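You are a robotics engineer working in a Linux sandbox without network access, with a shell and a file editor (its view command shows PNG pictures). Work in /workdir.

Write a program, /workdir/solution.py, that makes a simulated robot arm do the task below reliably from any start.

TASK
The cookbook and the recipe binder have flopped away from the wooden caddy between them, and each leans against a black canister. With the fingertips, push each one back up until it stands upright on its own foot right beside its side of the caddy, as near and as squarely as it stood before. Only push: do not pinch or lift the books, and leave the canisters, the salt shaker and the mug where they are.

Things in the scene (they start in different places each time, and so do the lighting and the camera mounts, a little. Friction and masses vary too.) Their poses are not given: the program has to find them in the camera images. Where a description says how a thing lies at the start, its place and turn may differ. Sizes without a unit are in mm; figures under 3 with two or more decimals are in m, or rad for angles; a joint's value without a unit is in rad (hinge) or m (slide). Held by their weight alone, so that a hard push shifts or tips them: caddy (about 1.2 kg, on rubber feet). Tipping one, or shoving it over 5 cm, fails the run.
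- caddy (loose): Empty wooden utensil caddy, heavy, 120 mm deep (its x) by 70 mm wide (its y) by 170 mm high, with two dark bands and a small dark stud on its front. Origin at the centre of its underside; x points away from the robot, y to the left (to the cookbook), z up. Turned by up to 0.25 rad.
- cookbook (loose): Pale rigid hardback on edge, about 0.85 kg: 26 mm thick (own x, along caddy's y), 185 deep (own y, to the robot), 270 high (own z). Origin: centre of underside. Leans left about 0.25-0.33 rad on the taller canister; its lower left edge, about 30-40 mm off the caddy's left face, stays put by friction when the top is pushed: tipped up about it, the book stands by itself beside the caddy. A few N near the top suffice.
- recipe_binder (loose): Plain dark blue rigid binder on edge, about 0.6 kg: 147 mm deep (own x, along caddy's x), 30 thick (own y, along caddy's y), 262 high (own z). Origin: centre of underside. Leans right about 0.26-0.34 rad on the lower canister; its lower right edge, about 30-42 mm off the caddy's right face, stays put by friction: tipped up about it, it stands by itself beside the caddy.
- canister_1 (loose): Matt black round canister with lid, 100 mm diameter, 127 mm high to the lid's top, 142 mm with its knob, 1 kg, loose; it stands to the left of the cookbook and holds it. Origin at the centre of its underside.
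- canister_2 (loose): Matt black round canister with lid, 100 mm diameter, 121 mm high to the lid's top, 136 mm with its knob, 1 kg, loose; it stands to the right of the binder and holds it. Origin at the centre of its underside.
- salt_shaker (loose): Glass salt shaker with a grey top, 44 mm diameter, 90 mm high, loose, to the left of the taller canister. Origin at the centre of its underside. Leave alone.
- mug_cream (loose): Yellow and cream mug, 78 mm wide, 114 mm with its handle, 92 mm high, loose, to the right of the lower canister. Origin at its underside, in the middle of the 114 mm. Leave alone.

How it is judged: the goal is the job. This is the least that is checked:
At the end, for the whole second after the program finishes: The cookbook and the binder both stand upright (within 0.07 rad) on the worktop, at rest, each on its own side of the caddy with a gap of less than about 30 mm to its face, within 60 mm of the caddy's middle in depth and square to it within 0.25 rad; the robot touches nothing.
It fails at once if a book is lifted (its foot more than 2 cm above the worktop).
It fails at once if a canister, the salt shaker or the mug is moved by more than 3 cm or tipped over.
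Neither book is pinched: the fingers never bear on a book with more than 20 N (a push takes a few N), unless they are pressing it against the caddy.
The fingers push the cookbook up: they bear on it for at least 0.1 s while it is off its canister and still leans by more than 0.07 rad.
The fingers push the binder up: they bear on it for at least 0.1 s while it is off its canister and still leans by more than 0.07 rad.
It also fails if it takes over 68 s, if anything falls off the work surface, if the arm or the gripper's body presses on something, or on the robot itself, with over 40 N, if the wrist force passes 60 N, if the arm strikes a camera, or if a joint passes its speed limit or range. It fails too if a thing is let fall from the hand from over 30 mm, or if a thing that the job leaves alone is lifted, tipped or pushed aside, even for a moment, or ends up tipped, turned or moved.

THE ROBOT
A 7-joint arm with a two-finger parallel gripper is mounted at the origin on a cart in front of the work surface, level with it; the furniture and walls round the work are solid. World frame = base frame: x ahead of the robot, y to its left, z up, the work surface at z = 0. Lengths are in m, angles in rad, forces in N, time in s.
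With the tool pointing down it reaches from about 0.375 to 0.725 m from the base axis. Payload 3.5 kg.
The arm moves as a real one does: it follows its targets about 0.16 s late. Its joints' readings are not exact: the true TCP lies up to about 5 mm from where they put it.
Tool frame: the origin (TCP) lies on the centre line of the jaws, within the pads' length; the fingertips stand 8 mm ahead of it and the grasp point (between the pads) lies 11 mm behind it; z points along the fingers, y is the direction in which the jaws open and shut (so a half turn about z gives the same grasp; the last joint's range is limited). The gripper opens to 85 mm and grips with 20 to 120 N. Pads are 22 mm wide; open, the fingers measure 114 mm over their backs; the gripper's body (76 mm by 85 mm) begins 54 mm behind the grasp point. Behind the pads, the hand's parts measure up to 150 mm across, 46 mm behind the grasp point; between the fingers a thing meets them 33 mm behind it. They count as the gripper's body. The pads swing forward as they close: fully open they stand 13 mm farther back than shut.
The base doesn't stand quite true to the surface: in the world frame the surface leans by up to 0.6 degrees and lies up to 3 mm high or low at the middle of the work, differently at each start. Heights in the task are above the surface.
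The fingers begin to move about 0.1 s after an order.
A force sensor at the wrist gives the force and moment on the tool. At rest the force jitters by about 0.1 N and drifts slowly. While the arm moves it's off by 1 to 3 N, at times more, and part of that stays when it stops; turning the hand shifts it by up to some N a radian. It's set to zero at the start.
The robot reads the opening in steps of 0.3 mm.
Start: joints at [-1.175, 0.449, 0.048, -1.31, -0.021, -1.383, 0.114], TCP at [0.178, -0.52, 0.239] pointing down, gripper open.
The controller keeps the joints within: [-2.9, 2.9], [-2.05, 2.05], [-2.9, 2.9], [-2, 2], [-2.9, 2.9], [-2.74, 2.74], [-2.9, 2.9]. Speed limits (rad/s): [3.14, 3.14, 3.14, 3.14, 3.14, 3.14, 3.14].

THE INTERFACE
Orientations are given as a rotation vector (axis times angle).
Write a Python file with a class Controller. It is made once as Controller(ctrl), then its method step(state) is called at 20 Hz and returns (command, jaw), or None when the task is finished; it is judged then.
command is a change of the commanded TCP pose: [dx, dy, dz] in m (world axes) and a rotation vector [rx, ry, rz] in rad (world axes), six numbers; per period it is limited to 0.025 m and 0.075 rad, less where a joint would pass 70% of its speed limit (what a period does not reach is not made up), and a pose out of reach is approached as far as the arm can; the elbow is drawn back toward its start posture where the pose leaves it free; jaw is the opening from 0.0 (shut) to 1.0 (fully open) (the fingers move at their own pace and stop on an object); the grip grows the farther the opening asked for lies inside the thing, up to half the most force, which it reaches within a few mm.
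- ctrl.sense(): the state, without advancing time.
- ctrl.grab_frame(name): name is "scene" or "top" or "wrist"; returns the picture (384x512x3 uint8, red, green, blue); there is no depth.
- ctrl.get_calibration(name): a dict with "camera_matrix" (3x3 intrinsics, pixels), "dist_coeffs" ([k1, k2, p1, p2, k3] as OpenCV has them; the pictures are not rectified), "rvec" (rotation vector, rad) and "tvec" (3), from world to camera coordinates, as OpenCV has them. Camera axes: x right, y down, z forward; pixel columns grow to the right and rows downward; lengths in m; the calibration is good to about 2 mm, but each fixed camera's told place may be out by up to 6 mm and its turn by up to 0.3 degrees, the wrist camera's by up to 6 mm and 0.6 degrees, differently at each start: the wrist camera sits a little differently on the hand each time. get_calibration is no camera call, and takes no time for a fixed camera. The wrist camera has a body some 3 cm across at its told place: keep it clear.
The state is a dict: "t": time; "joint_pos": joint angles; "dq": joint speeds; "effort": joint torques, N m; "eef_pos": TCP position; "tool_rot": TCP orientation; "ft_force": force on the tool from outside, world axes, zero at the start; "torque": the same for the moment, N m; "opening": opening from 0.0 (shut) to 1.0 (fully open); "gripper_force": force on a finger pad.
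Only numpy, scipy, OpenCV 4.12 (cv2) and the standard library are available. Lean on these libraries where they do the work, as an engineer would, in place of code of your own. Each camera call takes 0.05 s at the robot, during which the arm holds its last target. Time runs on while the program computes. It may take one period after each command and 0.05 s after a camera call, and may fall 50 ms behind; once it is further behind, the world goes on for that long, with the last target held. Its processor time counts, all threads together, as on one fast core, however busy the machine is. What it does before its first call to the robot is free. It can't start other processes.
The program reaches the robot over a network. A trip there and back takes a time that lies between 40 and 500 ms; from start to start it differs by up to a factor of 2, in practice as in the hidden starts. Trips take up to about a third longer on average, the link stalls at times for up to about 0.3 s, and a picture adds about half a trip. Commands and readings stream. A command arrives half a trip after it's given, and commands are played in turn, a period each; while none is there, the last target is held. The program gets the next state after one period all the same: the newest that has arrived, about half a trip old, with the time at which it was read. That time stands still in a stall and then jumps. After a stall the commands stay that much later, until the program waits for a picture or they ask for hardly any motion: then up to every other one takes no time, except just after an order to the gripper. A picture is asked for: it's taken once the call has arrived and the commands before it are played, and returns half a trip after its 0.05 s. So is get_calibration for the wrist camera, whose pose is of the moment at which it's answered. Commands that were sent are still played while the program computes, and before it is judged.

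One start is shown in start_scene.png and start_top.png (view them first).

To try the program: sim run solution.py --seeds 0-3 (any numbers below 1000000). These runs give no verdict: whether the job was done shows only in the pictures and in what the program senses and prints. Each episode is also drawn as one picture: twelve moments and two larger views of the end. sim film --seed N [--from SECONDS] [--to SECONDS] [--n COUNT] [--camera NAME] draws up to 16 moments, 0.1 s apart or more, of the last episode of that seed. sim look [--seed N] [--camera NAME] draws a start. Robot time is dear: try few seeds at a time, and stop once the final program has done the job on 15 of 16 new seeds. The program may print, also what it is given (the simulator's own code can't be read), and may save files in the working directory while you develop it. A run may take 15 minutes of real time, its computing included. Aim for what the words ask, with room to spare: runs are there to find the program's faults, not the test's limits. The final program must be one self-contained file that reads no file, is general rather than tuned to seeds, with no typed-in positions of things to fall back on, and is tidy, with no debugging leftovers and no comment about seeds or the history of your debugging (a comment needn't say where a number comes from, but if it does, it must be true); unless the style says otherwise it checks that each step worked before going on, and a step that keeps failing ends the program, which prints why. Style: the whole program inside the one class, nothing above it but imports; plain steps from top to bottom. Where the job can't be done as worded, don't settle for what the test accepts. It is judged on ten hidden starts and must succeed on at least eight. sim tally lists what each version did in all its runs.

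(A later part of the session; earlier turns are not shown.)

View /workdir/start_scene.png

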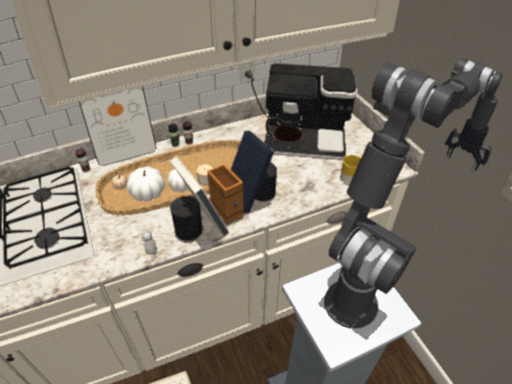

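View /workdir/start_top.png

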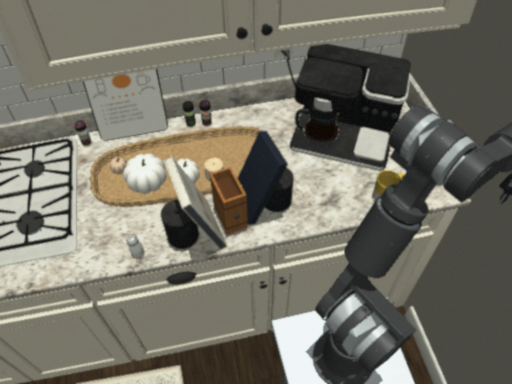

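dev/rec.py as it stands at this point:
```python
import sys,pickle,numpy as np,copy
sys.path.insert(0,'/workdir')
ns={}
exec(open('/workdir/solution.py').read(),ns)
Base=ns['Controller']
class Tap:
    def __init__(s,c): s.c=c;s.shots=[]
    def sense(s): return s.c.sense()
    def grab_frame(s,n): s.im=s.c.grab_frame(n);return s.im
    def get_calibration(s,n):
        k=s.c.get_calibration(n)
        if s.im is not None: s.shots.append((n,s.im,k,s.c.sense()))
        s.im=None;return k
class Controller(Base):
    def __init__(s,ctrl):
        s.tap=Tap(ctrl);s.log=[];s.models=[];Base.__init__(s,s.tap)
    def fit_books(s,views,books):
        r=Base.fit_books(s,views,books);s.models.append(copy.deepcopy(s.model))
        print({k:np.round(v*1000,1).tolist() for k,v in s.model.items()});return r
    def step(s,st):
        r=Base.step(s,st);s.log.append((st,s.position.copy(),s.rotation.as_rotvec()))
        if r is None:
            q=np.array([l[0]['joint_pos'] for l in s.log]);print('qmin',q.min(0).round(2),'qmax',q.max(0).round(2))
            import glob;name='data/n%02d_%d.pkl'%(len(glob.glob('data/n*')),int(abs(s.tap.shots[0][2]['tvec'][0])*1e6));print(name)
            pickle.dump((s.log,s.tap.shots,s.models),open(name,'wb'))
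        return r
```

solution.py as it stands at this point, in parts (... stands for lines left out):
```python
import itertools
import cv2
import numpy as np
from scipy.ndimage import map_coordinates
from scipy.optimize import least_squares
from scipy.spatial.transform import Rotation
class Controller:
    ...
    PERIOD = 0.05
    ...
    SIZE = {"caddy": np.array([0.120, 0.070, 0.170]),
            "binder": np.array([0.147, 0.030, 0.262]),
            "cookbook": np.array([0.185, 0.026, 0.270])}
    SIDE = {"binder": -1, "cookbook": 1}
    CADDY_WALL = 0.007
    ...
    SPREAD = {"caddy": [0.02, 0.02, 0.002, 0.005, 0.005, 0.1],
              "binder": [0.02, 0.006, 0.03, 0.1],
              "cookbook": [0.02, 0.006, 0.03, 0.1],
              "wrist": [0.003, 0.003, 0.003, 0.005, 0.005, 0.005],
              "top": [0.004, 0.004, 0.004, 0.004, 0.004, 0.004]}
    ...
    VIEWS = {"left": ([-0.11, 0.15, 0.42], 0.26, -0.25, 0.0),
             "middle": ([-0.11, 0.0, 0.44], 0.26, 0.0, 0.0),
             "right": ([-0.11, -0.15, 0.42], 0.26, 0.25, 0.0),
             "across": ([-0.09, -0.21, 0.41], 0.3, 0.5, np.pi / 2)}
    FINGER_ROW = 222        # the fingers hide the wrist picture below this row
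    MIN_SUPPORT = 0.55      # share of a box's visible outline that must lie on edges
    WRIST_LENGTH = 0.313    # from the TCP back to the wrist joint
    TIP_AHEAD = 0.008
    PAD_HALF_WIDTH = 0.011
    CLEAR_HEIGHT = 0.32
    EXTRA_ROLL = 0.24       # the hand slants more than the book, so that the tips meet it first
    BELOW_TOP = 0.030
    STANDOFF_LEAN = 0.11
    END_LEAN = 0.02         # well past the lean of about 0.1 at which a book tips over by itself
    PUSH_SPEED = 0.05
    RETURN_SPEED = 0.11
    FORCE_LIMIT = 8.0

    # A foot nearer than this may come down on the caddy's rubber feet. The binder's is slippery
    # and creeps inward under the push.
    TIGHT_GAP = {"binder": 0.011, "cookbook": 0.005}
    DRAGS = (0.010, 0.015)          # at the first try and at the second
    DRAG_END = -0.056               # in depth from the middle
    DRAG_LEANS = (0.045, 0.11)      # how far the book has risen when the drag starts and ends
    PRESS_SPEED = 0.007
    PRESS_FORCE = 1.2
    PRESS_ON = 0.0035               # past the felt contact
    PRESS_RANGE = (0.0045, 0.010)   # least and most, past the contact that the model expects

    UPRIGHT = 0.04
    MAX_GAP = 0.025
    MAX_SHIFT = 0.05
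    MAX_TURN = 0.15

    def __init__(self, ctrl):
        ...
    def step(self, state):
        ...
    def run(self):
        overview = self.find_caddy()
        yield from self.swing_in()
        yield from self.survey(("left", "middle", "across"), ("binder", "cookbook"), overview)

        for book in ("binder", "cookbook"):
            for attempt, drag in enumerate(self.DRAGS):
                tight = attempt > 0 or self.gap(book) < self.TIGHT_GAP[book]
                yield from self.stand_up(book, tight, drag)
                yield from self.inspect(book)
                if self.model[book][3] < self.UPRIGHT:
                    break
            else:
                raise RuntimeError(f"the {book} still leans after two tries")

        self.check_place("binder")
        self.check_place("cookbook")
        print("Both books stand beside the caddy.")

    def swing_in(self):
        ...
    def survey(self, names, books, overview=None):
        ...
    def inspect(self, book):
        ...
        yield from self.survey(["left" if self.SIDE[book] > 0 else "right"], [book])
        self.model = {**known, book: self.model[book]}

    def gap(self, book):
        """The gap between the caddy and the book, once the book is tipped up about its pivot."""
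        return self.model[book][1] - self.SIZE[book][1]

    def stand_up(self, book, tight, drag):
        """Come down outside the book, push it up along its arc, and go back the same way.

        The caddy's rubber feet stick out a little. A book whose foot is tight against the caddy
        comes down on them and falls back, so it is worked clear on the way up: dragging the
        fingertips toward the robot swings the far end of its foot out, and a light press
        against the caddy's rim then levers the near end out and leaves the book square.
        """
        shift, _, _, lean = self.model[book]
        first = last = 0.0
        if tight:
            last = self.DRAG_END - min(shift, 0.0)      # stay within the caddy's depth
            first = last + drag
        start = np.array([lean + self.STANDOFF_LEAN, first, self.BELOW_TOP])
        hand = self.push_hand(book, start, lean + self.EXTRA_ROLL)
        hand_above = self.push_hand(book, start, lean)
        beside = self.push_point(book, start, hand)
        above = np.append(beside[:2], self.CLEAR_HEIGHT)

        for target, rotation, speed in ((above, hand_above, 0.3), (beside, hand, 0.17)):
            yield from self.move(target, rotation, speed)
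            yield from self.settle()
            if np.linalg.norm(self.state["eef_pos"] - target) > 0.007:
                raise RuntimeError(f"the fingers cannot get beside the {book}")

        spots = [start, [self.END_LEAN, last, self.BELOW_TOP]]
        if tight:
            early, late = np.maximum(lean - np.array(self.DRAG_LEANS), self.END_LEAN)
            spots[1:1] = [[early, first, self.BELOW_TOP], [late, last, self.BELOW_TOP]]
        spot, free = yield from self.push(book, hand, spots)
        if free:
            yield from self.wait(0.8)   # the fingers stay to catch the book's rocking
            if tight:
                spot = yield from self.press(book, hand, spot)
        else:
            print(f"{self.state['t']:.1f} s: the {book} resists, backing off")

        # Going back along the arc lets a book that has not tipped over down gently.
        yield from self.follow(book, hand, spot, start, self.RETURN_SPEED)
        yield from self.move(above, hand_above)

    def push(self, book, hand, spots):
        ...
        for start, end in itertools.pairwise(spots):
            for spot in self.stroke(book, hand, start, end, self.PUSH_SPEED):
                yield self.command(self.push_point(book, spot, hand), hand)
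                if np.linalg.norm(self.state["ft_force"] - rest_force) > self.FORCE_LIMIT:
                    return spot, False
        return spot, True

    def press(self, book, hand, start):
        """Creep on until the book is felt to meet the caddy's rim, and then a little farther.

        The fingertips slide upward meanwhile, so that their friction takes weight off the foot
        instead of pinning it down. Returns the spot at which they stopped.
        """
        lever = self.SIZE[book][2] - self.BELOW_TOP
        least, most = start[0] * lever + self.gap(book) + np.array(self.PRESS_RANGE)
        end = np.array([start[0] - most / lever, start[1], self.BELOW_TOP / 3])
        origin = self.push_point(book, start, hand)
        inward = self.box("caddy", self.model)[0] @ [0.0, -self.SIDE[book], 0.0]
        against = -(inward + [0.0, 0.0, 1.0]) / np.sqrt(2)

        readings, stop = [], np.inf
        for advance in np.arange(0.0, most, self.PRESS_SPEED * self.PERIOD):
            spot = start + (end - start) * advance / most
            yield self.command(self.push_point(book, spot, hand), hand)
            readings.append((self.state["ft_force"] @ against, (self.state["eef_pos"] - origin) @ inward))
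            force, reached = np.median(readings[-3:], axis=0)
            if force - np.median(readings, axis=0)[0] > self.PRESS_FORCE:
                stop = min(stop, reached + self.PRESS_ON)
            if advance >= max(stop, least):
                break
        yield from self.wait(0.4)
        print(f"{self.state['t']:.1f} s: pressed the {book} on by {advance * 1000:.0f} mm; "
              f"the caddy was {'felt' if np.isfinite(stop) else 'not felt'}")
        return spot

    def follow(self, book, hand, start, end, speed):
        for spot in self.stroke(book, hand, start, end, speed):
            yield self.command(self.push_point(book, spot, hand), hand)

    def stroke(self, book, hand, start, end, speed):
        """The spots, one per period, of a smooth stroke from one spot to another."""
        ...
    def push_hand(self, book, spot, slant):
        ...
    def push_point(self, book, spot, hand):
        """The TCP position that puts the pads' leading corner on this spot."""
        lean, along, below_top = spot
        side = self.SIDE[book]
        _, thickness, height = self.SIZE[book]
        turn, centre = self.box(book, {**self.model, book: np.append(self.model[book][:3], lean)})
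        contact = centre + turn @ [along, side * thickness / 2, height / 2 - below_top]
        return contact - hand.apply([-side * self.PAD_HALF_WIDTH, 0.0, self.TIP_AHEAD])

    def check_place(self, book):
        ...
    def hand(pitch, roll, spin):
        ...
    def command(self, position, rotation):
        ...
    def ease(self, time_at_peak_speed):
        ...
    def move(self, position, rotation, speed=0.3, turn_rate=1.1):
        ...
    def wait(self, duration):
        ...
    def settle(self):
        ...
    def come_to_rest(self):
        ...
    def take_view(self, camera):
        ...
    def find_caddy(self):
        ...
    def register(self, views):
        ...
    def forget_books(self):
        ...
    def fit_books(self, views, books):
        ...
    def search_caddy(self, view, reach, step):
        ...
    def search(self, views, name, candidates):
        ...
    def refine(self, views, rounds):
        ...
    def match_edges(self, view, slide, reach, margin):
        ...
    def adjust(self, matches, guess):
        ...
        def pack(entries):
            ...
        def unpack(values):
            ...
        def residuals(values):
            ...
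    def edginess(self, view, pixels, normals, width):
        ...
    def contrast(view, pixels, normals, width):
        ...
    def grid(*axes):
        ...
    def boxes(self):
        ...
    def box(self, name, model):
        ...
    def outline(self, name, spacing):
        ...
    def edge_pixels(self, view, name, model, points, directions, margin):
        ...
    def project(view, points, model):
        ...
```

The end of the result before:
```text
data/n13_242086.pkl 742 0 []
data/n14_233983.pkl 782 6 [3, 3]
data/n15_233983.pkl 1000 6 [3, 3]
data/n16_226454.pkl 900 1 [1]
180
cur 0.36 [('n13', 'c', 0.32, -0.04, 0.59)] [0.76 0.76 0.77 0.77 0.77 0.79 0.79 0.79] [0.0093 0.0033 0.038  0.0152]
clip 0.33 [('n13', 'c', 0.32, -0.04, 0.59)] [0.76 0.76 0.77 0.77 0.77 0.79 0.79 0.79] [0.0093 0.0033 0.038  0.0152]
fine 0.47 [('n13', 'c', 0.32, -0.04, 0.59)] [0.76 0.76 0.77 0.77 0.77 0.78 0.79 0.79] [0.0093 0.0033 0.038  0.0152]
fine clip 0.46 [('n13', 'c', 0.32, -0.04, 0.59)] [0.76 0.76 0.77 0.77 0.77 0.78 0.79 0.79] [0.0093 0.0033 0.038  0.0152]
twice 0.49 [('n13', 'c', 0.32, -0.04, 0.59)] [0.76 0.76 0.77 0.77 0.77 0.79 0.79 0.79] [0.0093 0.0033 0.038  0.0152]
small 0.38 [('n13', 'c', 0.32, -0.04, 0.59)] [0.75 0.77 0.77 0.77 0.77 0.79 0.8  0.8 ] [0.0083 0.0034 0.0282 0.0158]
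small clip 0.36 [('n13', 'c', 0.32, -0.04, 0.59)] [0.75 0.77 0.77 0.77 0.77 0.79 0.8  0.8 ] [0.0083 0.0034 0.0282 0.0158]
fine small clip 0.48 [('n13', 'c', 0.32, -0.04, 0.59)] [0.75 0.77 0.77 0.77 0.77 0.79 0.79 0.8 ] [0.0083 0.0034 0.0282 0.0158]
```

```bash
cd /workdir && sim film --seed 103 --from 17.4 --to 30.9 --n 16 --camera wrist && python3 - <<'E'
import cv2,glob,numpy as np
a=cv2.imread('pics/part_13_103.png');b=cv2.imread('pics/part_14_103.png')
c=lambda im,x:cv2.resize(im[675:815,x:x+300],None,fx=3,fy=3,interpolation=cv2.INTER_CUBIC)
cv2.imwrite('/tmp/d.png',np.vstack([np.hstack([c(a,300),c(a,600)]),np.hstack([c(b,300),c(b,600)])]))
E
```

View /tmp/d.png

```text
picture: /workdir/pics/part_14_103.png
```

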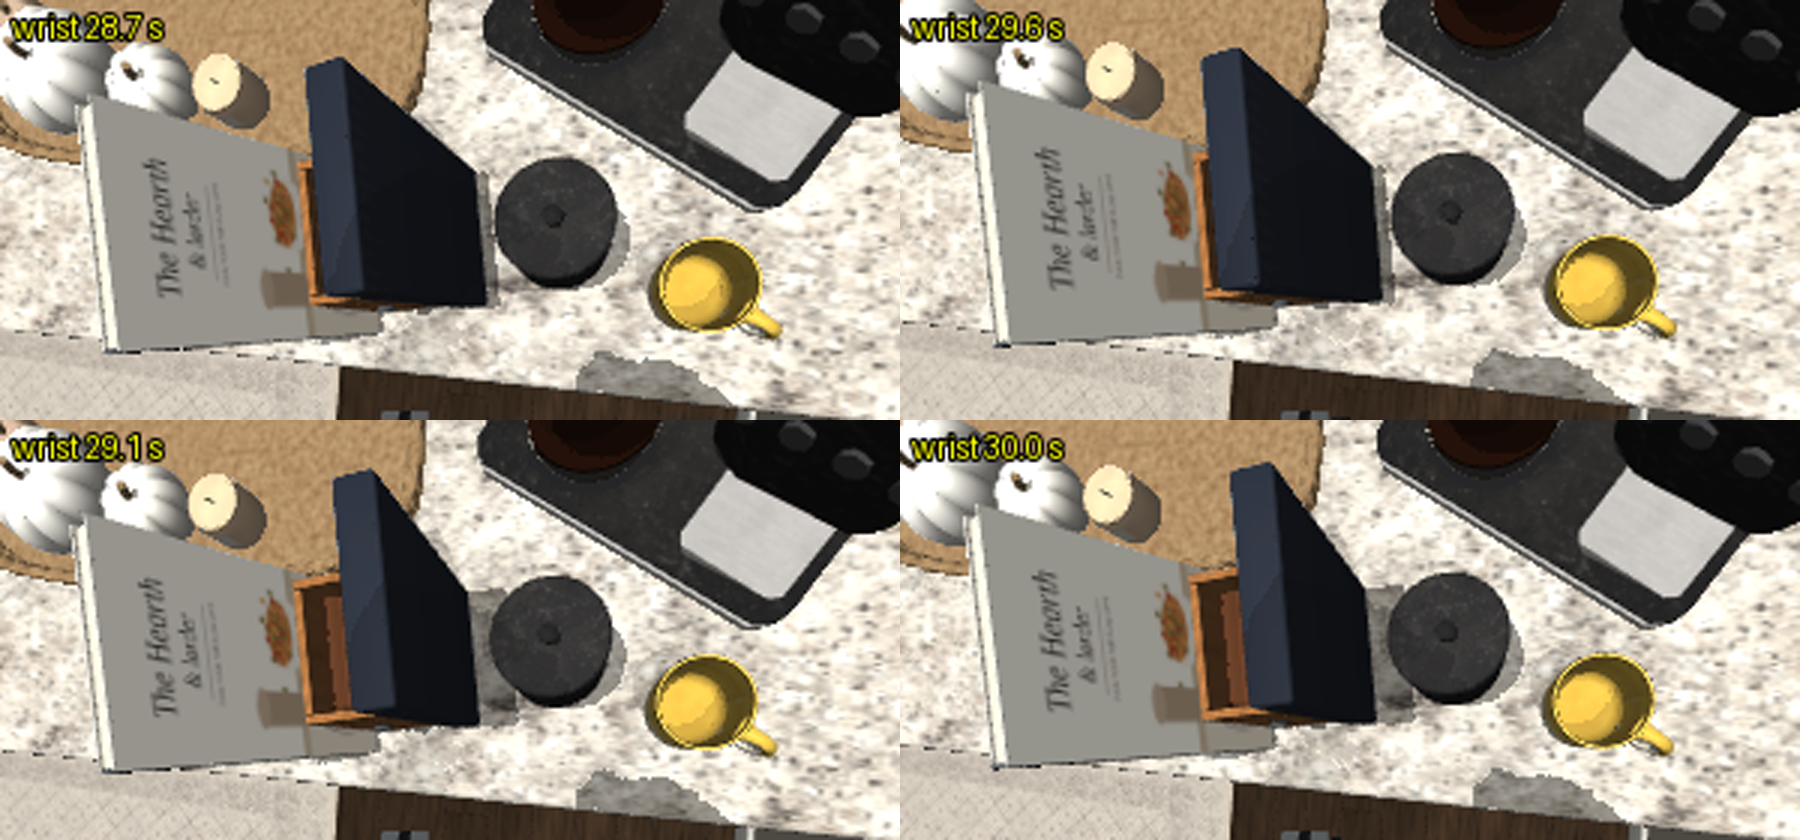

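```bash
cd /workdir && python3 - <<'E'
s=open('solution.py').read()
def rep(a,b):
    global s
    assert s.count(a)==1,a
    s=s.replace(a,b)
old=s[s.index("    def press(self"):s.index("    def follow(self")]
new='''    def press(self, book, hand, start, depth):
        """Creep on until the book is felt to meet the caddy's rim, and then by this depth more.

        The foot moves out by up to twice the depth, and a book levered out too far stays leaning
        on the caddy, so the target is never more than the depth ahead of the measured fingertips.
        They slide upward meanwhile, so that their friction takes weight off the foot instead of
        pinning it down. Returns the spot at which they stopped.
        """
        _, thickness, height = self.SIZE[book]
        turn, centre = self.box("caddy", self.model)
        inward = turn @ [0.0, -self.SIDE[book], 0.0]
        against = -(inward + [0.0, 0.0, 1.0]) / np.sqrt(2)
        origin = np.array(self.state["eef_pos"])
        corner = origin + self.pad_corner(book, hand)
        clearance = (centre - corner) @ inward - self.SIZE["caddy"][1] / 2 - thickness
        least, most = max(clearance, 0.0) + np.array(self.PRESS_RANGE)
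        end = np.array([start[0] - most / (height - self.BELOW_TOP), start[1], self.BELOW_TOP / 3])

        readings, advance, contact = [], 0.0, np.inf
        for _ in range(round(self.PRESS_TIME / self.PERIOD)):
            readings.append((self.state["ft_force"] @ against, (self.state["eef_pos"] - origin) @ inward))
            force, reached = np.median(readings[-3:], axis=0)
            if force - np.median(readings, axis=0)[0] > self.PRESS_FORCE:
                contact = min(contact, reached)
            advance = np.clip(reached + depth, advance, advance + self.PRESS_SPEED * self.PERIOD)
            spot = start + (end - start) * advance / most
            yield self.command(self.push_point(book, spot, hand), hand)
            if advance >= np.clip(contact + depth, least, most):
                break
        yield from self.wait(0.6)
        print(f"{self.state['t']:.1f} s: pressed the {book} {(advance - clearance) * 1000:.1f} mm past "
              f"the expected contact; the caddy was {'felt' if np.isfinite(contact) else 'not felt'}")
        return spot

'''
s=s.replace(old,new)
rep("""        return contact - hand.apply([-side * self.PAD_HALF_WIDTH, 0.0, self.TIP_AHEAD])
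""","""        return contact - self.pad_corner(book, hand)

    def pad_corner(self, book, hand):
        \"\"\"From the TCP to the corner of the pads that meets the book.\"\"\"
        return hand.apply([-self.SIDE[book] * self.PAD_HALF_WIDTH, 0.0, self.TIP_AHEAD])
""")
rep("""    DRAGS = (0.010, 0.015)          # at the first try and at the second
""","""    TRIES = ((0.010, 0.0035), (0.015, 0.006))       # the drag's length and the press's depth
""")
rep("""    PRESS_ON = 0.0035               # past the felt contact
    PRESS_RANGE = (0.0045, 0.010)   #""","""    PRESS_TIME = 4.5
    PRESS_RANGE = (0.003, 0.010)    #""")
rep("for attempt, drag in enumerate(self.DRAGS):","for attempt, (drag, depth) in enumerate(self.TRIES):")
rep("self.stand_up(book, tight, drag)","self.stand_up(book, tight, drag, depth)")
rep("def stand_up(self, book, tight, drag):","def stand_up(self, book, tight, drag, depth):")
rep("self.press(book, hand, spot)","self.press(book, hand, spot, depth)")
rep("""two tries")

        self.check_place("binder")
        self.check_place("cookbook")
""","""two tries")
            self.check_place(book)

""")
open('solution.py','w').write(s)
E
sim run dev/rec.py --seeds 103 | grep -v "{'wrist': \["; sim run dev/rec.py --seeds 13 | grep -v "{'wrist': \["
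```

```text
seed 103: ran (48.74 s, 3.82 s of it while the program computed)
  peaks (forces smoothed over 0.04 s; joint_speed as a share of its limit): {'wrist_N': 2.58, 'joint_speed': 0.62}
  printed:
    9.8 s: binder leans 0.416 rad with a gap of 1 mm; cookbook leans 0.374 rad with a gap of 3 mm; edge support 0.89
    23.9 s: pressed the binder 4.7 mm past the expected contact; the caddy was felt
    28.9 s: binder leans 0.003 rad with a gap of 10 mm; edge support 0.75
    binder: lean 0.003 rad, gap 10 mm, 2 mm off the middle, turned -0.007 rad
    41.5 s: pressed the cookbook 4.7 mm past the expected contact; the caddy was felt
    46.7 s: cookbook leans -0.002 rad with a gap of 5 mm; edge support 0.91
    cookbook: lean -0.002 rad, gap 5 mm, 10 mm off the middle, turned 0.001 rad
    Both books stand beside the caddy.
    qmin [-1.17 -0.17 -0.39 -1.68 -0.56 -1.82 -2.33] qmax [ 0.94  0.6   0.64 -1.09  0.86 -1.3   0.81]
    data/n17_226454.pkl
seed 103 drawn, picture: /workdir/pics/film_34_103.png
1 run
seed 13: ran (45.83 s, 3.62 s of it while the program computed)
  peaks (forces smoothed over 0.04 s; joint_speed as a share of its limit): {'wrist_N': 2.51, 'joint_speed': 0.61}
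  printed:
    11.2 s: binder leans 0.395 rad with a gap of -1 mm; cookbook leans 0.294 rad with a gap of 10 mm; edge support 0.85
    24.7 s: pressed the binder 5.3 mm past the expected contact; the caddy was felt
    30.0 s: binder leans -0.002 rad with a gap of 2 mm; edge support 0.83
    binder: lean -0.002 rad, gap 2 mm, 15 mm off the middle, turned 0.003 rad
    43.6 s: cookbook leans -0.001 rad with a gap of 10 mm; edge support 0.91
    cookbook: lean -0.001 rad, gap 10 mm, -10 mm off the middle, turned -0.032 rad
    Both books stand beside the caddy.
    qmin [-1.18 -0.13 -0.39 -1.66 -0.95 -1.9  -2.04] qmax [ 1.18  0.79  0.7  -0.84  0.68 -1.17  1.11]
    data/n18_233983.pkl
seed 13 drawn, picture: /workdir/pics/film_35_13.png
1 run
```

```bash
cd /workdir && python3 - <<'E'
s=open('solution.py').read()
a=s[s.index("        The foot moves out by up to twice"):s.index("        _, thickness, height = self.SIZE[book]\n        turn, centre = self.box(\"caddy\"")]
b='''        A slippery foot moves out about twice as far as the fingertips move in, and a book levered
        out too far stays leaning on the caddy, so the target is never more than the depth ahead of
        the measured fingertips. They slide upward meanwhile, so that their friction takes weight
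        off the foot instead of pinning it down. Returns the spot at which they stopped.
        """
'''
s=s.replace(a,b)
open('solution.py','w').write(s)
E
awk 'length>110' solution.py; sed -n 60,76p solution.py; sed -n 96,116p solution.py; sed -n 198,285p solution.py; md5sum solution.py; sim run solution.py --seeds 104-107
```

```text

    # A foot nearer than this may come down on the caddy's rubber feet. The binder's is slippery
    # and creeps inward under the push.
    TIGHT_GAP = {"binder": 0.011, "cookbook": 0.005}
    TRIES = ((0.010, 0.0035), (0.015, 0.006))       # the drag's length and the press's depth
    DRAG_END = -0.056               # in depth from the middle
    DRAG_LEANS = (0.045, 0.11)      # how far the book has risen when the drag starts and ends
    PRESS_SPEED = 0.007
    PRESS_FORCE = 1.2
    PRESS_TIME = 4.5
    PRESS_RANGE = (0.003, 0.010)    # least and most, past the contact that the model expects

    UPRIGHT = 0.04
    MAX_GAP = 0.025
    MAX_SHIFT = 0.05
    MAX_TURN = 0.15

    def run(self):
        overview = self.find_caddy()
        yield from self.swing_in()
        yield from self.survey(("left", "middle", "across"), ("binder", "cookbook"), overview)

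        for book in ("binder", "cookbook"):
            for attempt, (drag, depth) in enumerate(self.TRIES):
                tight = attempt > 0 or self.gap(book) < self.TIGHT_GAP[book]
                yield from self.stand_up(book, tight, drag, depth)
                yield from self.inspect(book)
                if self.model[book][3] < self.UPRIGHT:
                    break
            else:
                raise RuntimeError(f"the {book} still leans after two tries")
            self.check_place(book)

        print("Both books stand beside the caddy.")

    def swing_in(self):
        """Rise and come round the base, short of the worktop and the wall cabinets."""
        yield from self.move([0.37, -0.27, 0.41], self.hand(0.1, 0.0, -0.6), speed=0.4)

    def press(self, book, hand, start, depth):
        """Creep on until the book is felt to meet the caddy's rim, and then by this depth more.

        A slippery foot moves out about twice as far as the fingertips move in, and a book levered
        out too far stays leaning on the caddy, so the target is never more than the depth ahead of
        the measured fingertips. They slide upward meanwhile, so that their friction takes weight
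        off the foot instead of pinning it down. Returns the spot at which they stopped.
        """
        _, thickness, height = self.SIZE[book]
        turn, centre = self.box("caddy", self.model)
        inward = turn @ [0.0, -self.SIDE[book], 0.0]
        against = -(inward + [0.0, 0.0, 1.0]) / np.sqrt(2)
        origin = np.array(self.state["eef_pos"])
        corner = origin + self.pad_corner(book, hand)
        clearance = (centre - corner) @ inward - self.SIZE["caddy"][1] / 2 - thickness
        least, most = max(clearance, 0.0) + np.array(self.PRESS_RANGE)
        end = np.array([start[0] - most / (height - self.BELOW_TOP), start[1], self.BELOW_TOP / 3])

        readings, advance, contact = [], 0.0, np.inf
        for _ in range(round(self.PRESS_TIME / self.PERIOD)):
            readings.append((self.state["ft_force"] @ against, (self.state["eef_pos"] - origin) @ inward))
            force, reached = np.median(readings[-3:], axis=0)
            if force - np.median(readings, axis=0)[0] > self.PRESS_FORCE:
                contact = min(contact, reached)
            advance = np.clip(reached + depth, advance, advance + self.PRESS_SPEED * self.PERIOD)
            spot = start + (end - start) * advance / most
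            yield self.command(self.push_point(book, spot, hand), hand)
            if advance >= np.clip(contact + depth, least, most):
                break
        yield from self.wait(0.6)
        print(f"{self.state['t']:.1f} s: pressed the {book} {(advance - clearance) * 1000:.1f} mm past "
              f"the expected contact; the caddy was {'felt' if np.isfinite(contact) else 'not felt'}")
        return spot

    def follow(self, book, hand, start, end, speed):
        for spot in self.stroke(book, hand, start, end, speed):
            yield self.command(self.push_point(book, spot, hand), hand)

    def stroke(self, book, hand, start, end, speed):
        """The spots, one per period, of a smooth stroke from one spot to another."""
        length = np.linalg.norm(self.push_point(book, end, hand) - self.push_point(book, start, hand))
        return start + np.outer(self.ease(max(length / speed, 0.6)), np.subtract(end, start))

    def push_hand(self, book, spot, slant):
        """The hand slanted toward the book, and pitched to keep the wrist in easy reach."""
        yaw, roll = self.model["caddy"][5], -self.SIDE[book] * slant
        pitches = np.linspace(0.0, 0.75, 31)
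        twists = np.maximum(yaw + pitches * np.sin(roll), 0.0)      # undone to spare the last joint
        hands = [Rotation.from_euler("z", yaw) * self.hand(pitch, roll, np.pi / 2 - twist)
                 for pitch, twist in zip(pitches, twists)]
        tip = self.push_point(book, spot, Rotation.identity())
        wrists = np.array([tip - hand.apply([0, 0, self.WRIST_LENGTH]) for hand in hands])
        overreach = np.abs(np.hypot(wrists[:, 0], wrists[:, 1]) - 0.55)
        toward_cabinets = np.maximum(wrists[:, 0] - 0.45, 0.0)
        return hands[np.argmin(overreach + 3 * toward_cabinets)]

    def push_point(self, book, spot, hand):
        """The TCP position that puts the pads' leading corner on this spot."""
        lean, along, below_top = spot
        side = self.SIDE[book]
        _, thickness, height = self.SIZE[book]
        turn, centre = self.box(book, {**self.model, book: np.append(self.model[book][:3], lean)})
        contact = centre + turn @ [along, side * thickness / 2, height / 2 - below_top]
        return contact - self.pad_corner(book, hand)

    def pad_corner(self, book, hand):
        """From the TCP to the corner of the pads that meets the book."""
        return hand.apply([-self.SIDE[book] * self.PAD_HALF_WIDTH, 0.0, self.TIP_AHEAD])

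    def check_place(self, book):
        shift, _, turn, lean = self.model[book]
        print(f"{book}: lean {lean:.3f} rad, gap {self.gap(book) * 1000:.0f} mm, "
              f"{shift * 1000:.0f} mm off the middle, turned {turn:.3f} rad")
        if (abs(lean) > self.UPRIGHT or self.gap(book) > self.MAX_GAP
                or abs(shift) > self.MAX_SHIFT or abs(turn) > self.MAX_TURN):
            raise RuntimeError(f"the {book} is up, but does not stand squarely beside the caddy")

    # ------------------------------------------------------------------ motion

    @staticmethod
    def hand(pitch, roll, spin):
        """Tool pointing down, spun about itself, rolled to the left and pitched forward."""
        return Rotation.from_euler("YXZ", [-pitch, roll, spin]) * Rotation.from_euler("x", np.pi)

    def command(self, position, rotation):
        change = np.append(position - self.position, (rotation * self.rotation.inv()).as_rotvec())
        self.position, self.rotation = position, rotation
44e71bee5db0bcc080f8a6594b4dc769  solution.py
seed 104: ran (45.14 s, 3.55 s of it while the program computed)
  peaks (forces smoothed over 0.04 s; joint_speed as a share of its limit): {'wrist_N': 2.47, 'joint_speed': 0.63}
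  printed:
    10.6 s: binder leans 0.386 rad with a gap of 2 mm; cookbook leans 0.310 rad with a gap of 10 mm; edge support 0.81
    24.5 s: pressed the binder 4.5 mm past the expected contact; the caddy was felt
    29.4 s: binder leans -0.002 rad with a gap of 4 mm; edge support 0.99
    binder: lean -0.002 rad, gap 4 mm, -16 mm off the middle, turned 0.003 rad
    43.1 s: cookbook leans -0.002 rad with a gap of 9 mm; edge support 0.81
    cookbook: lean -0.002 rad, gap 9 mm, -1 mm off the middle, turned -0.027 rad
    Both books stand beside the caddy.
seed 105: ran (49.98 s, 3.42 s of it while the program computed)
  peaks (forces smoothed over 0.04 s; joint_speed as a share of its limit): {'wrist_N': 2.68, 'joint_speed': 0.61}
  printed:
    11.9 s: binder leans 0.414 rad with a gap of -1 mm; cookbook leans 0.344 rad with a gap of 2 mm; edge support 0.81
    25.0 s: pressed the binder 4.5 mm past the expected contact; the caddy was felt
    30.6 s: binder leans 0.004 rad with a gap of 4 mm; edge support 0.99
    binder: lean 0.004 rad, gap 4 mm, 3 mm off the middle, turned -0.000 rad
    43.0 s: pressed the cookbook 8.1 mm past the expected contact; the caddy was felt
    47.9 s: cookbook leans -0.004 rad with a gap of 8 mm; edge support 0.91
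    cookbook: lean -0.004 rad, gap 8 mm, -4 mm off the middle, turned 0.003 rad
    Both books stand beside the caddy.
seed 106: ran (43.78 s, 3.56 s of it while the program computed)
  peaks (forces smoothed over 0.04 s; joint_speed as a share of its limit): {'wrist_N': 2.69, 'joint_speed': 0.54}
  printed:
    10.0 s: binder leans 0.399 rad with a gap of 1 mm; cookbook leans 0.303 rad with a gap of 9 mm; edge support 0.83
    22.9 s: pressed the binder 4.1 mm past the expected contact; the caddy was felt
    27.8 s: binder leans 0.007 rad with a gap of 5 mm; edge support 0.85
    binder: lean 0.007 rad, gap 5 mm, 10 mm off the middle, turned -0.005 rad
    41.6 s: cookbook leans -0.008 rad with a gap of 12 mm; edge support 0.82
    cookbook: lean -0.008 rad, gap 12 mm, -10 mm off the middle, turned -0.004 rad
    Both books stand beside the caddy.
seed 107: ran (44.63 s, 3.53 s of it while the program computed)
  peaks (forces smoothed over 0.04 s; joint_speed as a share of its limit): {'wrist_N': 2.53, 'joint_speed': 0.61}
  printed:
    10.2 s: binder leans 0.416 rad with a gap of 0 mm; cookbook leans 0.322 rad with a gap of 7 mm; edge support 0.82
    23.5 s: pressed the binder 5.6 mm past the expected contact; the caddy was felt
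    28.6 s: binder leans 0.003 rad with a gap of 4 mm; edge support 0.96
    binder: lean 0.003 rad, gap 4 mm, -13 mm off the middle, turned -0.007 rad
    42.6 s: cookbook leans -0.001 rad with a gap of 7 mm; edge support 0.97
    cookbook: lean -0.001 rad, gap 7 mm, 0 mm off the middle, turned 0.031 rad
    Both books stand beside the caddy.
seed 104 drawn, picture: /workdir/pics/film_39_104.png
seed 105 drawn, picture: /workdir/pics/film_39_105.png
seed 106 drawn, picture: /workdir/pics/film_39_106.png
seed 107 drawn, picture: /workdir/pics/film_39_107.png
4 run
```

```bash
cd /workdir && sim run solution.py --seeds 108-111 | grep -v "rad with a gap of .* mm; edge support 0.[89]" ; cat > dev/ends.py <<'E'
import sys,glob,cv2,numpy as np,os
ims=[]
for s in sys.argv[1:]:
    f=max(glob.glob(f'pics/film_*_{s}.png'),key=os.path.getmtime);im=cv2.imread(f)
    e=np.hstack([im[675:965,:600],im[750:1040,680:1080]]);cv2.putText(e,s,(10,280),0,1,(0,0,255),2);ims.append(e)
cv2.imwrite('/tmp/e.png',np.vstack([np.hstack(ims[i:i+2]) for i in range(0,len(ims),2)]))
E
python3 dev/ends.py 104 105 106 107 108 109 110 111
```

View /tmp/e.png

```text
seed 108: ran (45.68 s, 3.67 s of it while the program computed)
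  peaks (forces smoothed over 0.04 s; joint_speed as a share of its limit): {'wrist_N': 2.67, 'joint_speed': 0.71}
  printed:
    24.6 s: pressed the binder 5.0 mm past the expected contact; the caddy was felt
    binder: lean -0.012 rad, gap 5 mm, -2 mm off the middle, turned 0.000 rad
    cookbook: lean -0.010 rad, gap 10 mm, -12 mm off the middle, turned 0.016 rad
    Both books stand beside the caddy.
seed 109: ran (46.38 s, 3.6 s of it while the program computed)
  peaks (forces smoothed over 0.04 s; joint_speed as a share of its limit): {'wrist_N': 2.49, 'joint_speed': 0.59}
  printed:
    24.3 s: pressed the binder 6.3 mm past the expected contact; the caddy was felt
    binder: lean -0.003 rad, gap 4 mm, -8 mm off the middle, turned 0.063 rad
    cookbook: lean 0.000 rad, gap 8 mm, -7 mm off the middle, turned -0.032 rad
    Both books stand beside the caddy.
seed 110: ran (43.97 s, 3.62 s of it while the program computed)
  peaks (forces smoothed over 0.04 s; joint_speed as a share of its limit): {'wrist_N': 2.6, 'joint_speed': 0.65}
  printed:
    23.7 s: pressed the binder 7.0 mm past the expected contact; the caddy was felt
    binder: lean 0.002 rad, gap 4 mm, -7 mm off the middle, turned -0.001 rad
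    41.9 s: cookbook leans -0.009 rad with a gap of 9 mm; edge support 0.78
    cookbook: lean -0.009 rad, gap 9 mm, -2 mm off the middle, turned 0.034 rad
    Both books stand beside the caddy.
seed 111: ran (46.64 s, 3.91 s of it while the program computed)
  peaks (forces smoothed over 0.04 s; joint_speed as a share of its limit): {'wrist_N': 2.59, 'joint_speed': 0.62}
  printed:
    25.6 s: pressed the binder 9.8 mm past the expected contact; the caddy was felt
    binder: lean -0.008 rad, gap 8 mm, -9 mm off the middle, turned 0.002 rad
    cookbook: lean 0.001 rad, gap 7 mm, 7 mm off the middle, turned 0.034 rad
    Both books stand beside the caddy.
seed 108 drawn, picture: /workdir/pics/film_43_108.png
seed 109 drawn, picture: /workdir/pics/film_43_109.png
seed 110 drawn, picture: /workdir/pics/film_43_110.png
seed 111 drawn, picture: /workdir/pics/film_43_111.png
4 run
```

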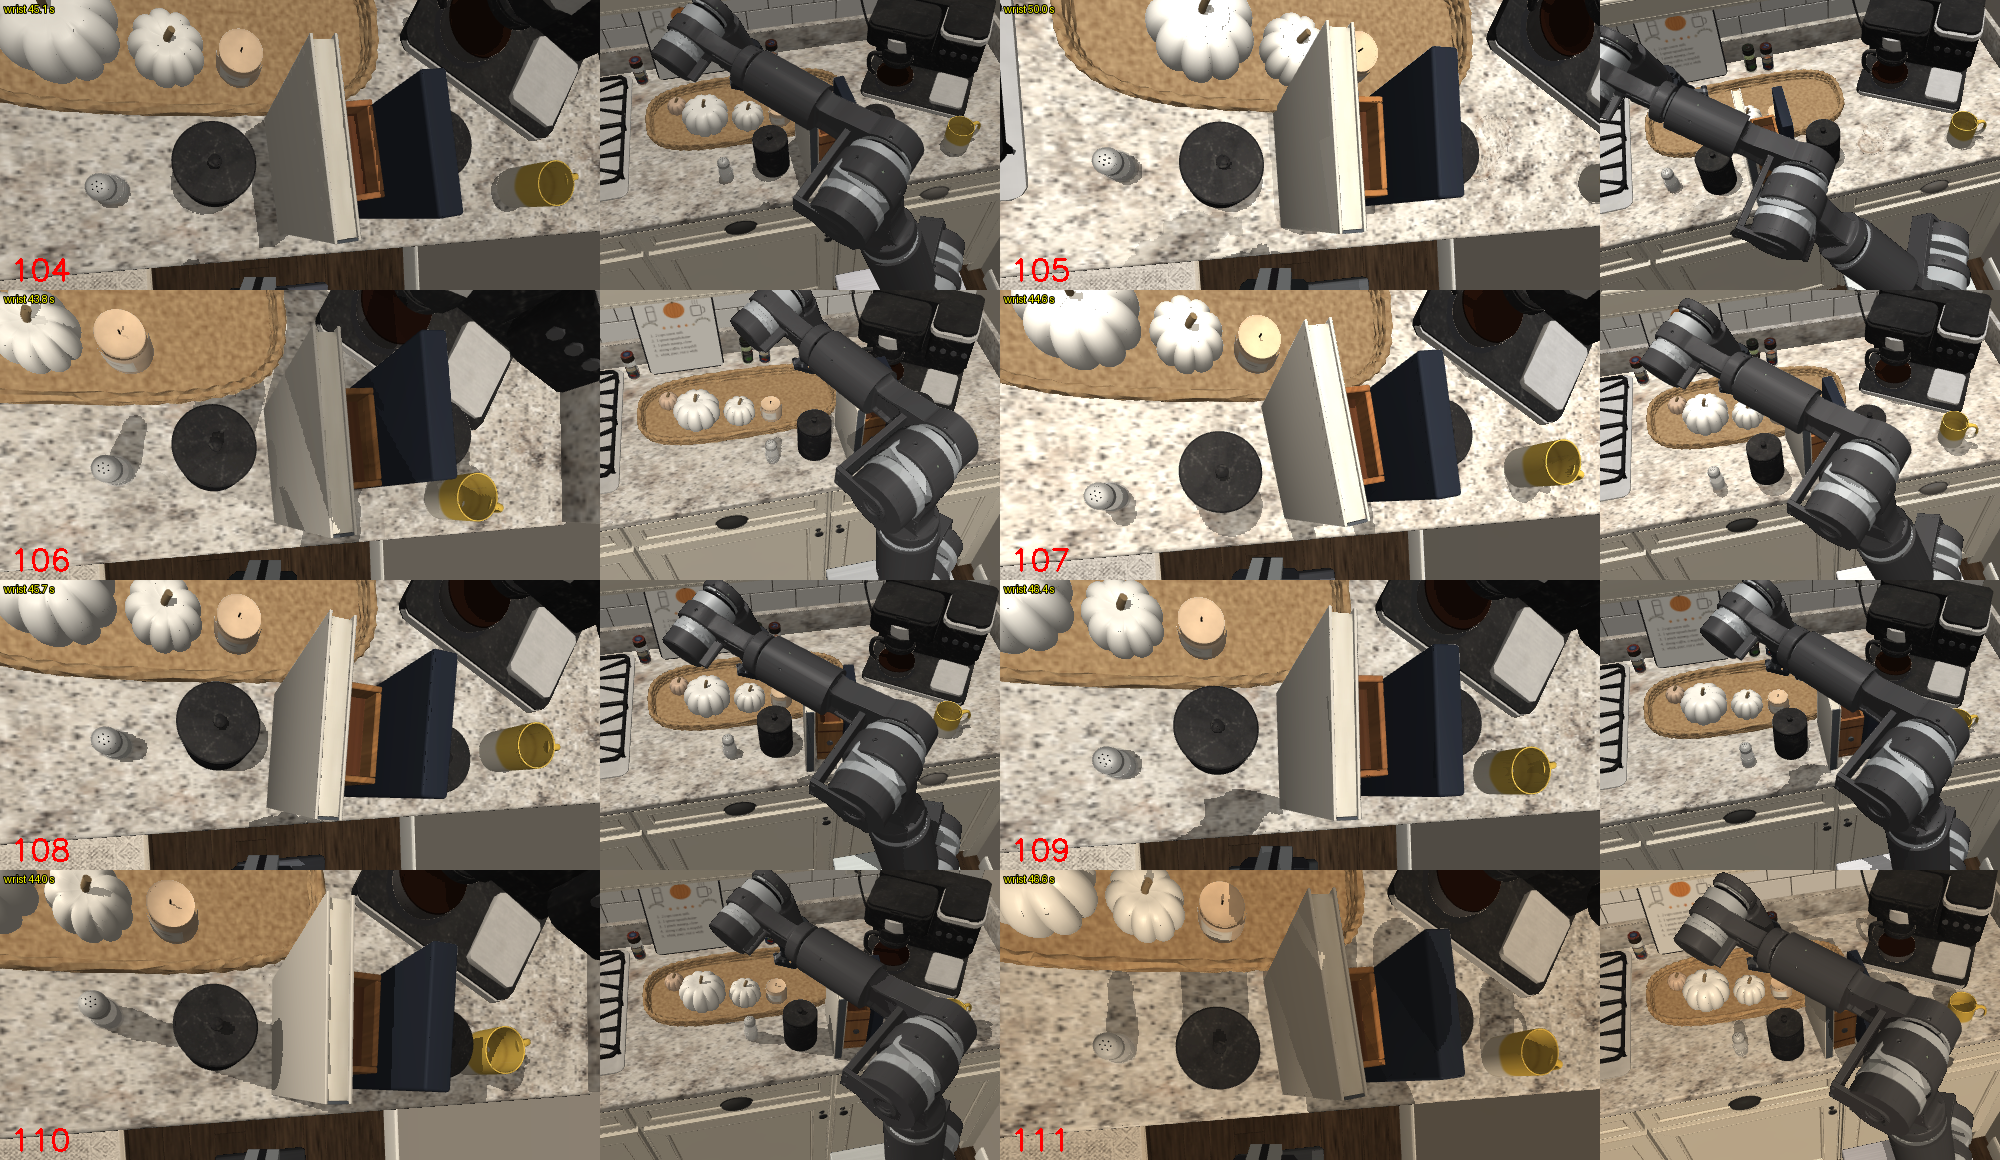

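```bash
cd /workdir && sim run solution.py --seeds 112-115 | grep -vE "^ +[0-9.]+ s: (binder|cookbook) leans [-0-9.]+ rad with a gap of [-0-9]+ mm; edge support 0.[89]|drawn"
```

```text
seed 112: ran (50.36 s, 3.77 s of it while the program computed)
  peaks (forces smoothed over 0.04 s; joint_speed as a share of its limit): {'wrist_N': 2.76, 'joint_speed': 0.61}
  printed:
    12.0 s: binder leans 0.383 rad with a gap of 0 mm; cookbook leans 0.384 rad with a gap of 5 mm; edge support 0.86
    25.5 s: pressed the binder 6.1 mm past the expected contact; the caddy was felt
    binder: lean 0.004 rad, gap 4 mm, -1 mm off the middle, turned 0.003 rad
    43.2 s: pressed the cookbook 3.3 mm past the expected contact; the caddy was felt
    cookbook: lean -0.007 rad, gap 5 mm, -14 mm off the middle, turned 0.002 rad
    Both books stand beside the caddy.
seed 113: ran (45.72 s, 3.63 s of it while the program computed)
  peaks (forces smoothed over 0.04 s; joint_speed as a share of its limit): {'wrist_N': 3.39, 'joint_speed': 0.62}
  printed:
    10.6 s: binder leans 0.358 rad with a gap of 4 mm; cookbook leans 0.270 rad with a gap of 13 mm; edge support 0.88
    25.0 s: pressed the binder 5.0 mm past the expected contact; the caddy was felt
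    binder: lean 0.000 rad, gap 4 mm, -14 mm off the middle, turned 0.021 rad
    cookbook: lean 0.004 rad, gap 12 mm, -2 mm off the middle, turned -0.008 rad
    Both books stand beside the caddy.
seed 114: ran (46.99 s, 3.64 s of it while the program computed)
  peaks (forces smoothed over 0.04 s; joint_speed as a share of its limit): {'wrist_N': 2.51, 'joint_speed': 0.63}
  printed:
    11.2 s: binder leans 0.405 rad with a gap of 0 mm; cookbook leans 0.284 rad with a gap of 11 mm; edge support 0.84
    24.8 s: pressed the binder 6.6 mm past the expected contact; the caddy was felt
    binder: lean -0.003 rad, gap 6 mm, -8 mm off the middle, turned -0.001 rad
    cookbook: lean 0.005 rad, gap 9 mm, -9 mm off the middle, turned -0.024 rad
    Both books stand beside the caddy.
seed 115: ran (44.56 s, 3.58 s of it while the program computed)
  peaks (forces smoothed over 0.04 s; joint_speed as a share of its limit): {'wrist_N': 2.64, 'joint_speed': 0.62}
  printed:
    10.2 s: binder leans 0.382 rad with a gap of 1 mm; cookbook leans 0.298 rad with a gap of 8 mm; edge support 0.84
    23.7 s: pressed the binder 5.5 mm past the expected contact; the caddy was felt
    binder: lean 0.004 rad, gap 2 mm, -13 mm off the middle, turned -0.026 rad
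    cookbook: lean 0.000 rad, gap 7 mm, -13 mm off the middle, turned -0.000 rad
    Both books stand beside the caddy.
4 run
```

```bash
cd /workdir && sim run solution.py --seeds 116-119 | grep -vE "^ +[0-9.]+ s: (binder|cookbook) leans [-0-9.]+ rad with a gap of [-0-9]+ mm; edge support 0.[89]|drawn"; python3 dev/ends.py 112 113 114 115 116 117 118 119; sim tally | tail -8; md5sum solution.py
```

View /tmp/e.png

```text
seed 116: ran (45.76 s, 3.64 s of it while the program computed)
  peaks (forces smoothed over 0.04 s; joint_speed as a share of its limit): {'wrist_N': 3.18, 'joint_speed': 0.6}
  printed:
    11.0 s: binder leans 0.369 rad with a gap of 2 mm; cookbook leans 0.358 rad with a gap of 5 mm; edge support 0.82
    24.2 s: pressed the binder 3.3 mm past the expected contact; the caddy was felt
    binder: lean 0.012 rad, gap 3 mm, -8 mm off the middle, turned -0.013 rad
    cookbook: lean -0.003 rad, gap 6 mm, -1 mm off the middle, turned -0.034 rad
    Both books stand beside the caddy.
seed 117: ran (47.62 s, 3.62 s of it while the program computed)
  peaks (forces smoothed over 0.04 s; joint_speed as a share of its limit): {'wrist_N': 2.56, 'joint_speed': 0.69}
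  printed:
    10.2 s: binder leans 0.416 rad with a gap of -0 mm; cookbook leans 0.367 rad with a gap of 5 mm; edge support 0.76
    23.5 s: pressed the binder 4.4 mm past the expected contact; the caddy was felt
    28.4 s: binder leans 0.019 rad with a gap of 3 mm; edge support 0.79
    binder: lean 0.019 rad, gap 3 mm, -11 mm off the middle, turned 0.001 rad
    40.8 s: pressed the cookbook 6.6 mm past the expected contact; the caddy was felt
    45.6 s: cookbook leans -0.007 rad with a gap of 5 mm; edge support 0.66
    cookbook: lean -0.007 rad, gap 5 mm, -7 mm off the middle, turned 0.003 rad
    Both books stand beside the caddy.
seed 118: ran (45.29 s, 3.62 s of it while the program computed)
  peaks (forces smoothed over 0.04 s; joint_speed as a share of its limit): {'wrist_N': 2.41, 'joint_speed': 0.69}
  printed:
    10.8 s: binder leans 0.344 rad with a gap of 7 mm; cookbook leans 0.300 rad with a gap of 11 mm; edge support 0.85
    24.9 s: pressed the binder 6.2 mm past the expected contact; the caddy was felt
    binder: lean 0.007 rad, gap 11 mm, -10 mm off the middle, turned 0.005 rad
    cookbook: lean -0.003 rad, gap 10 mm, -7 mm off the middle, turned -0.002 rad
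    Both books stand beside the caddy.
seed 119: ran (43.46 s, 3.67 s of it while the program computed)
  peaks (forces smoothed over 0.04 s; joint_speed as a share of its limit): {'wrist_N': 2.56, 'joint_speed': 0.67}
  printed:
    9.7 s: binder leans 0.303 rad with a gap of 9 mm; cookbook leans 0.298 rad with a gap of 9 mm; edge support 0.82
    23.5 s: pressed the binder 5.9 mm past the expected contact; the caddy was felt
    28.1 s: binder leans 0.016 rad with a gap of 8 mm; edge support 0.77
    binder: lean 0.016 rad, gap 8 mm, 3 mm off the middle, turned -0.024 rad
    cookbook: lean -0.010 rad, gap 8 mm, -6 mm off the middle, turned 0.002 rad
    Both books stand beside the caddy.
4 run
version 11, dev/rec.py: 4 runs, on seeds 1-4; peak wrist force 3 N, highest fall 0 mm, largest shift of a thing to be left alone 1 mm
version 12, dev/rec.py: 4 runs, on seeds 5-8; peak wrist force 3 N, highest fall 0 mm, largest shift of a thing to be left alone 1 mm
version 13, dev/rec2.py: 4 runs, on seeds 6,8,13-14; peak wrist force 3 N, highest fall 0 mm, largest shift of a thing to be left alone 1 mm
version 14, dev/retry.py: 2 runs, on seeds 13; peak wrist force 4 N, highest fall 0 mm, largest shift of a thing to be left alone 0 mm
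version 15, solution.py: 4 runs, on seeds 100-103; peak wrist force 3 N, highest fall 0 mm, largest shift of a thing to be left alone 0 mm
version 16, dev/rec3.py: 1 runs, on seeds 103; peak wrist force 3 N, highest fall 0 mm, largest shift of a thing to be left alone 0 mm
version 17, dev/rec.py: 2 runs, on seeds 13,103; peak wrist force 3 N, highest fall 0 mm, largest shift of a thing to be left alone 0 mm
version 18, solution.py as it stands: 16 runs, on seeds 104-119; peak wrist force 3 N, highest fall 0 mm, largest shift of a thing to be left alone 1 mm
44e71bee5db0bcc080f8a6594b4dc769  solution.py
```

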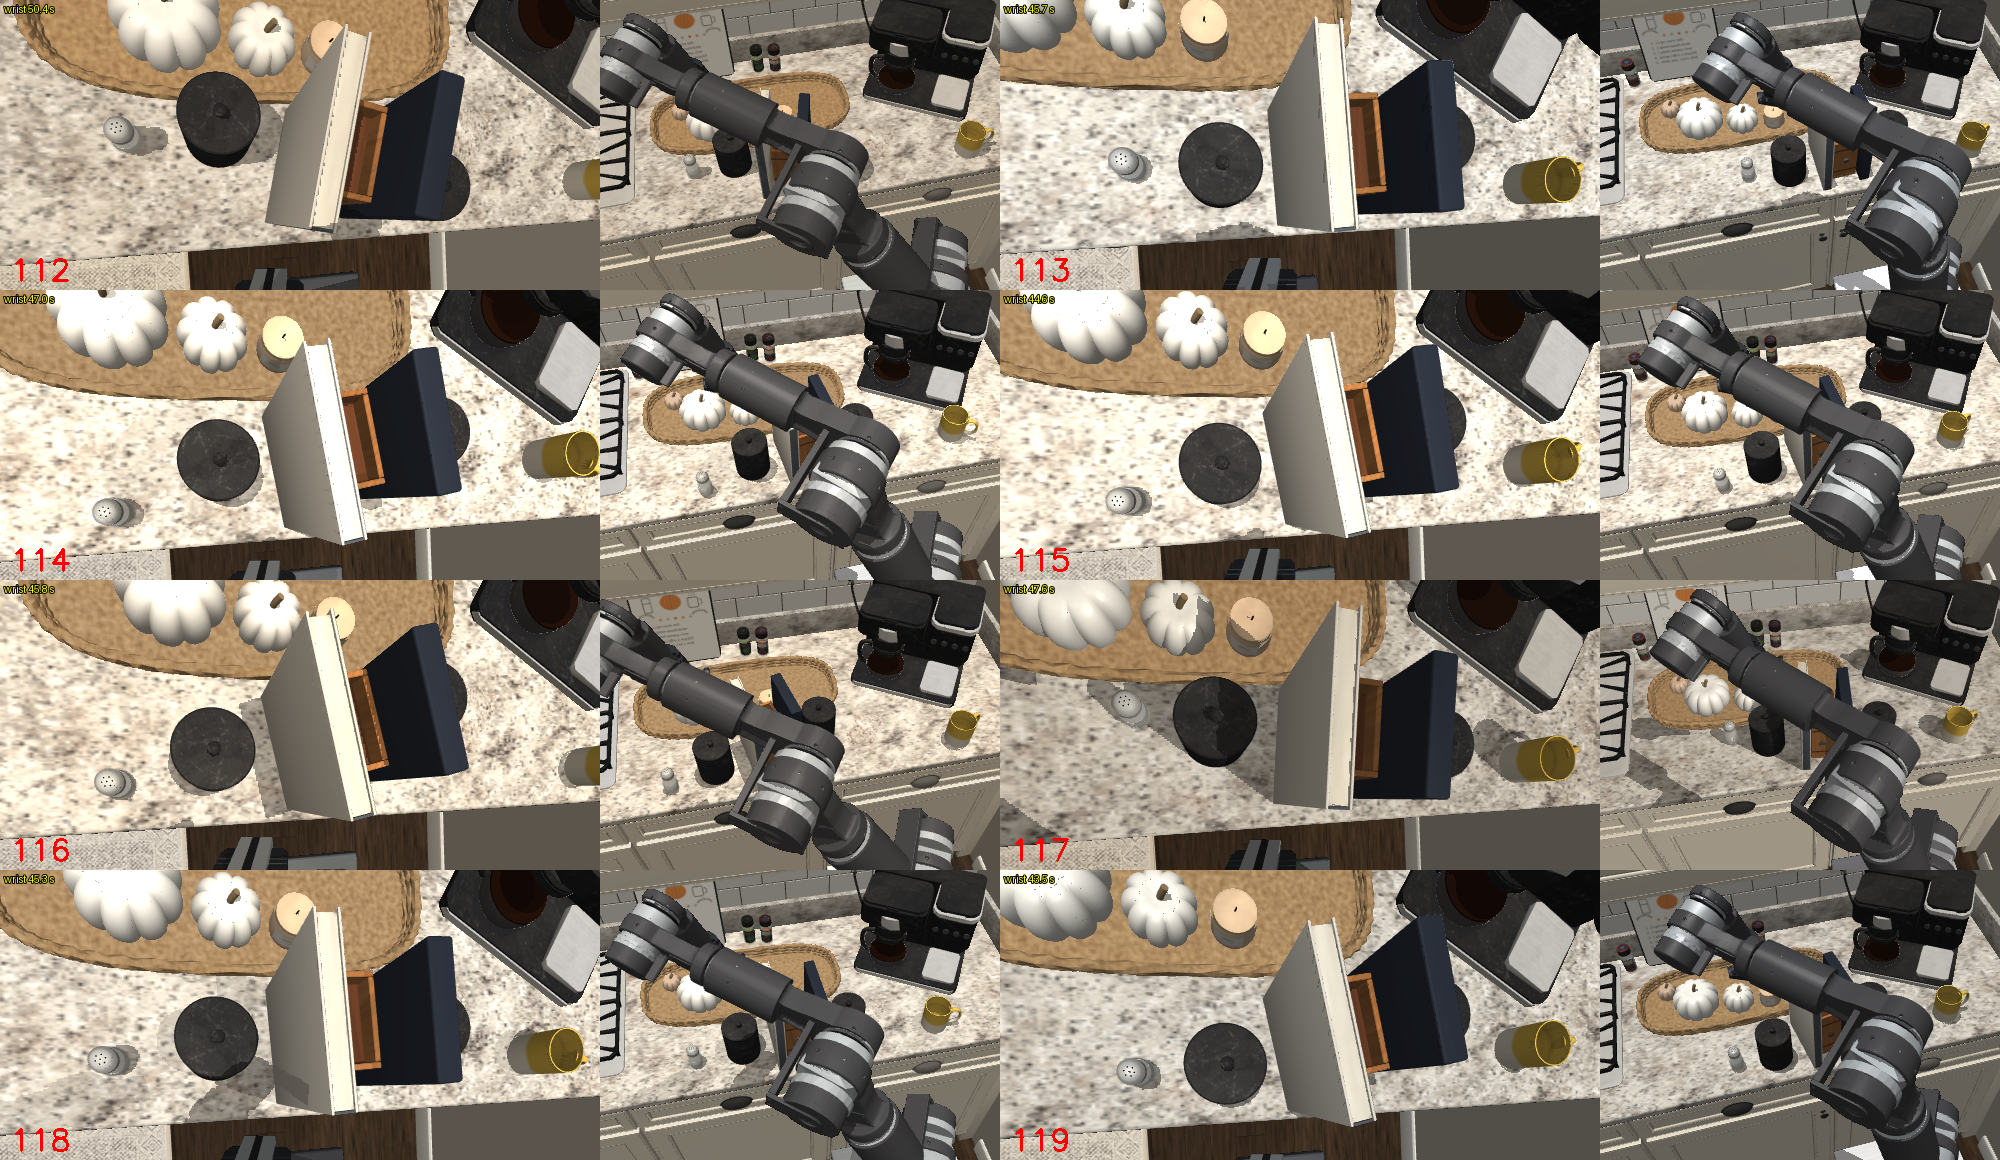

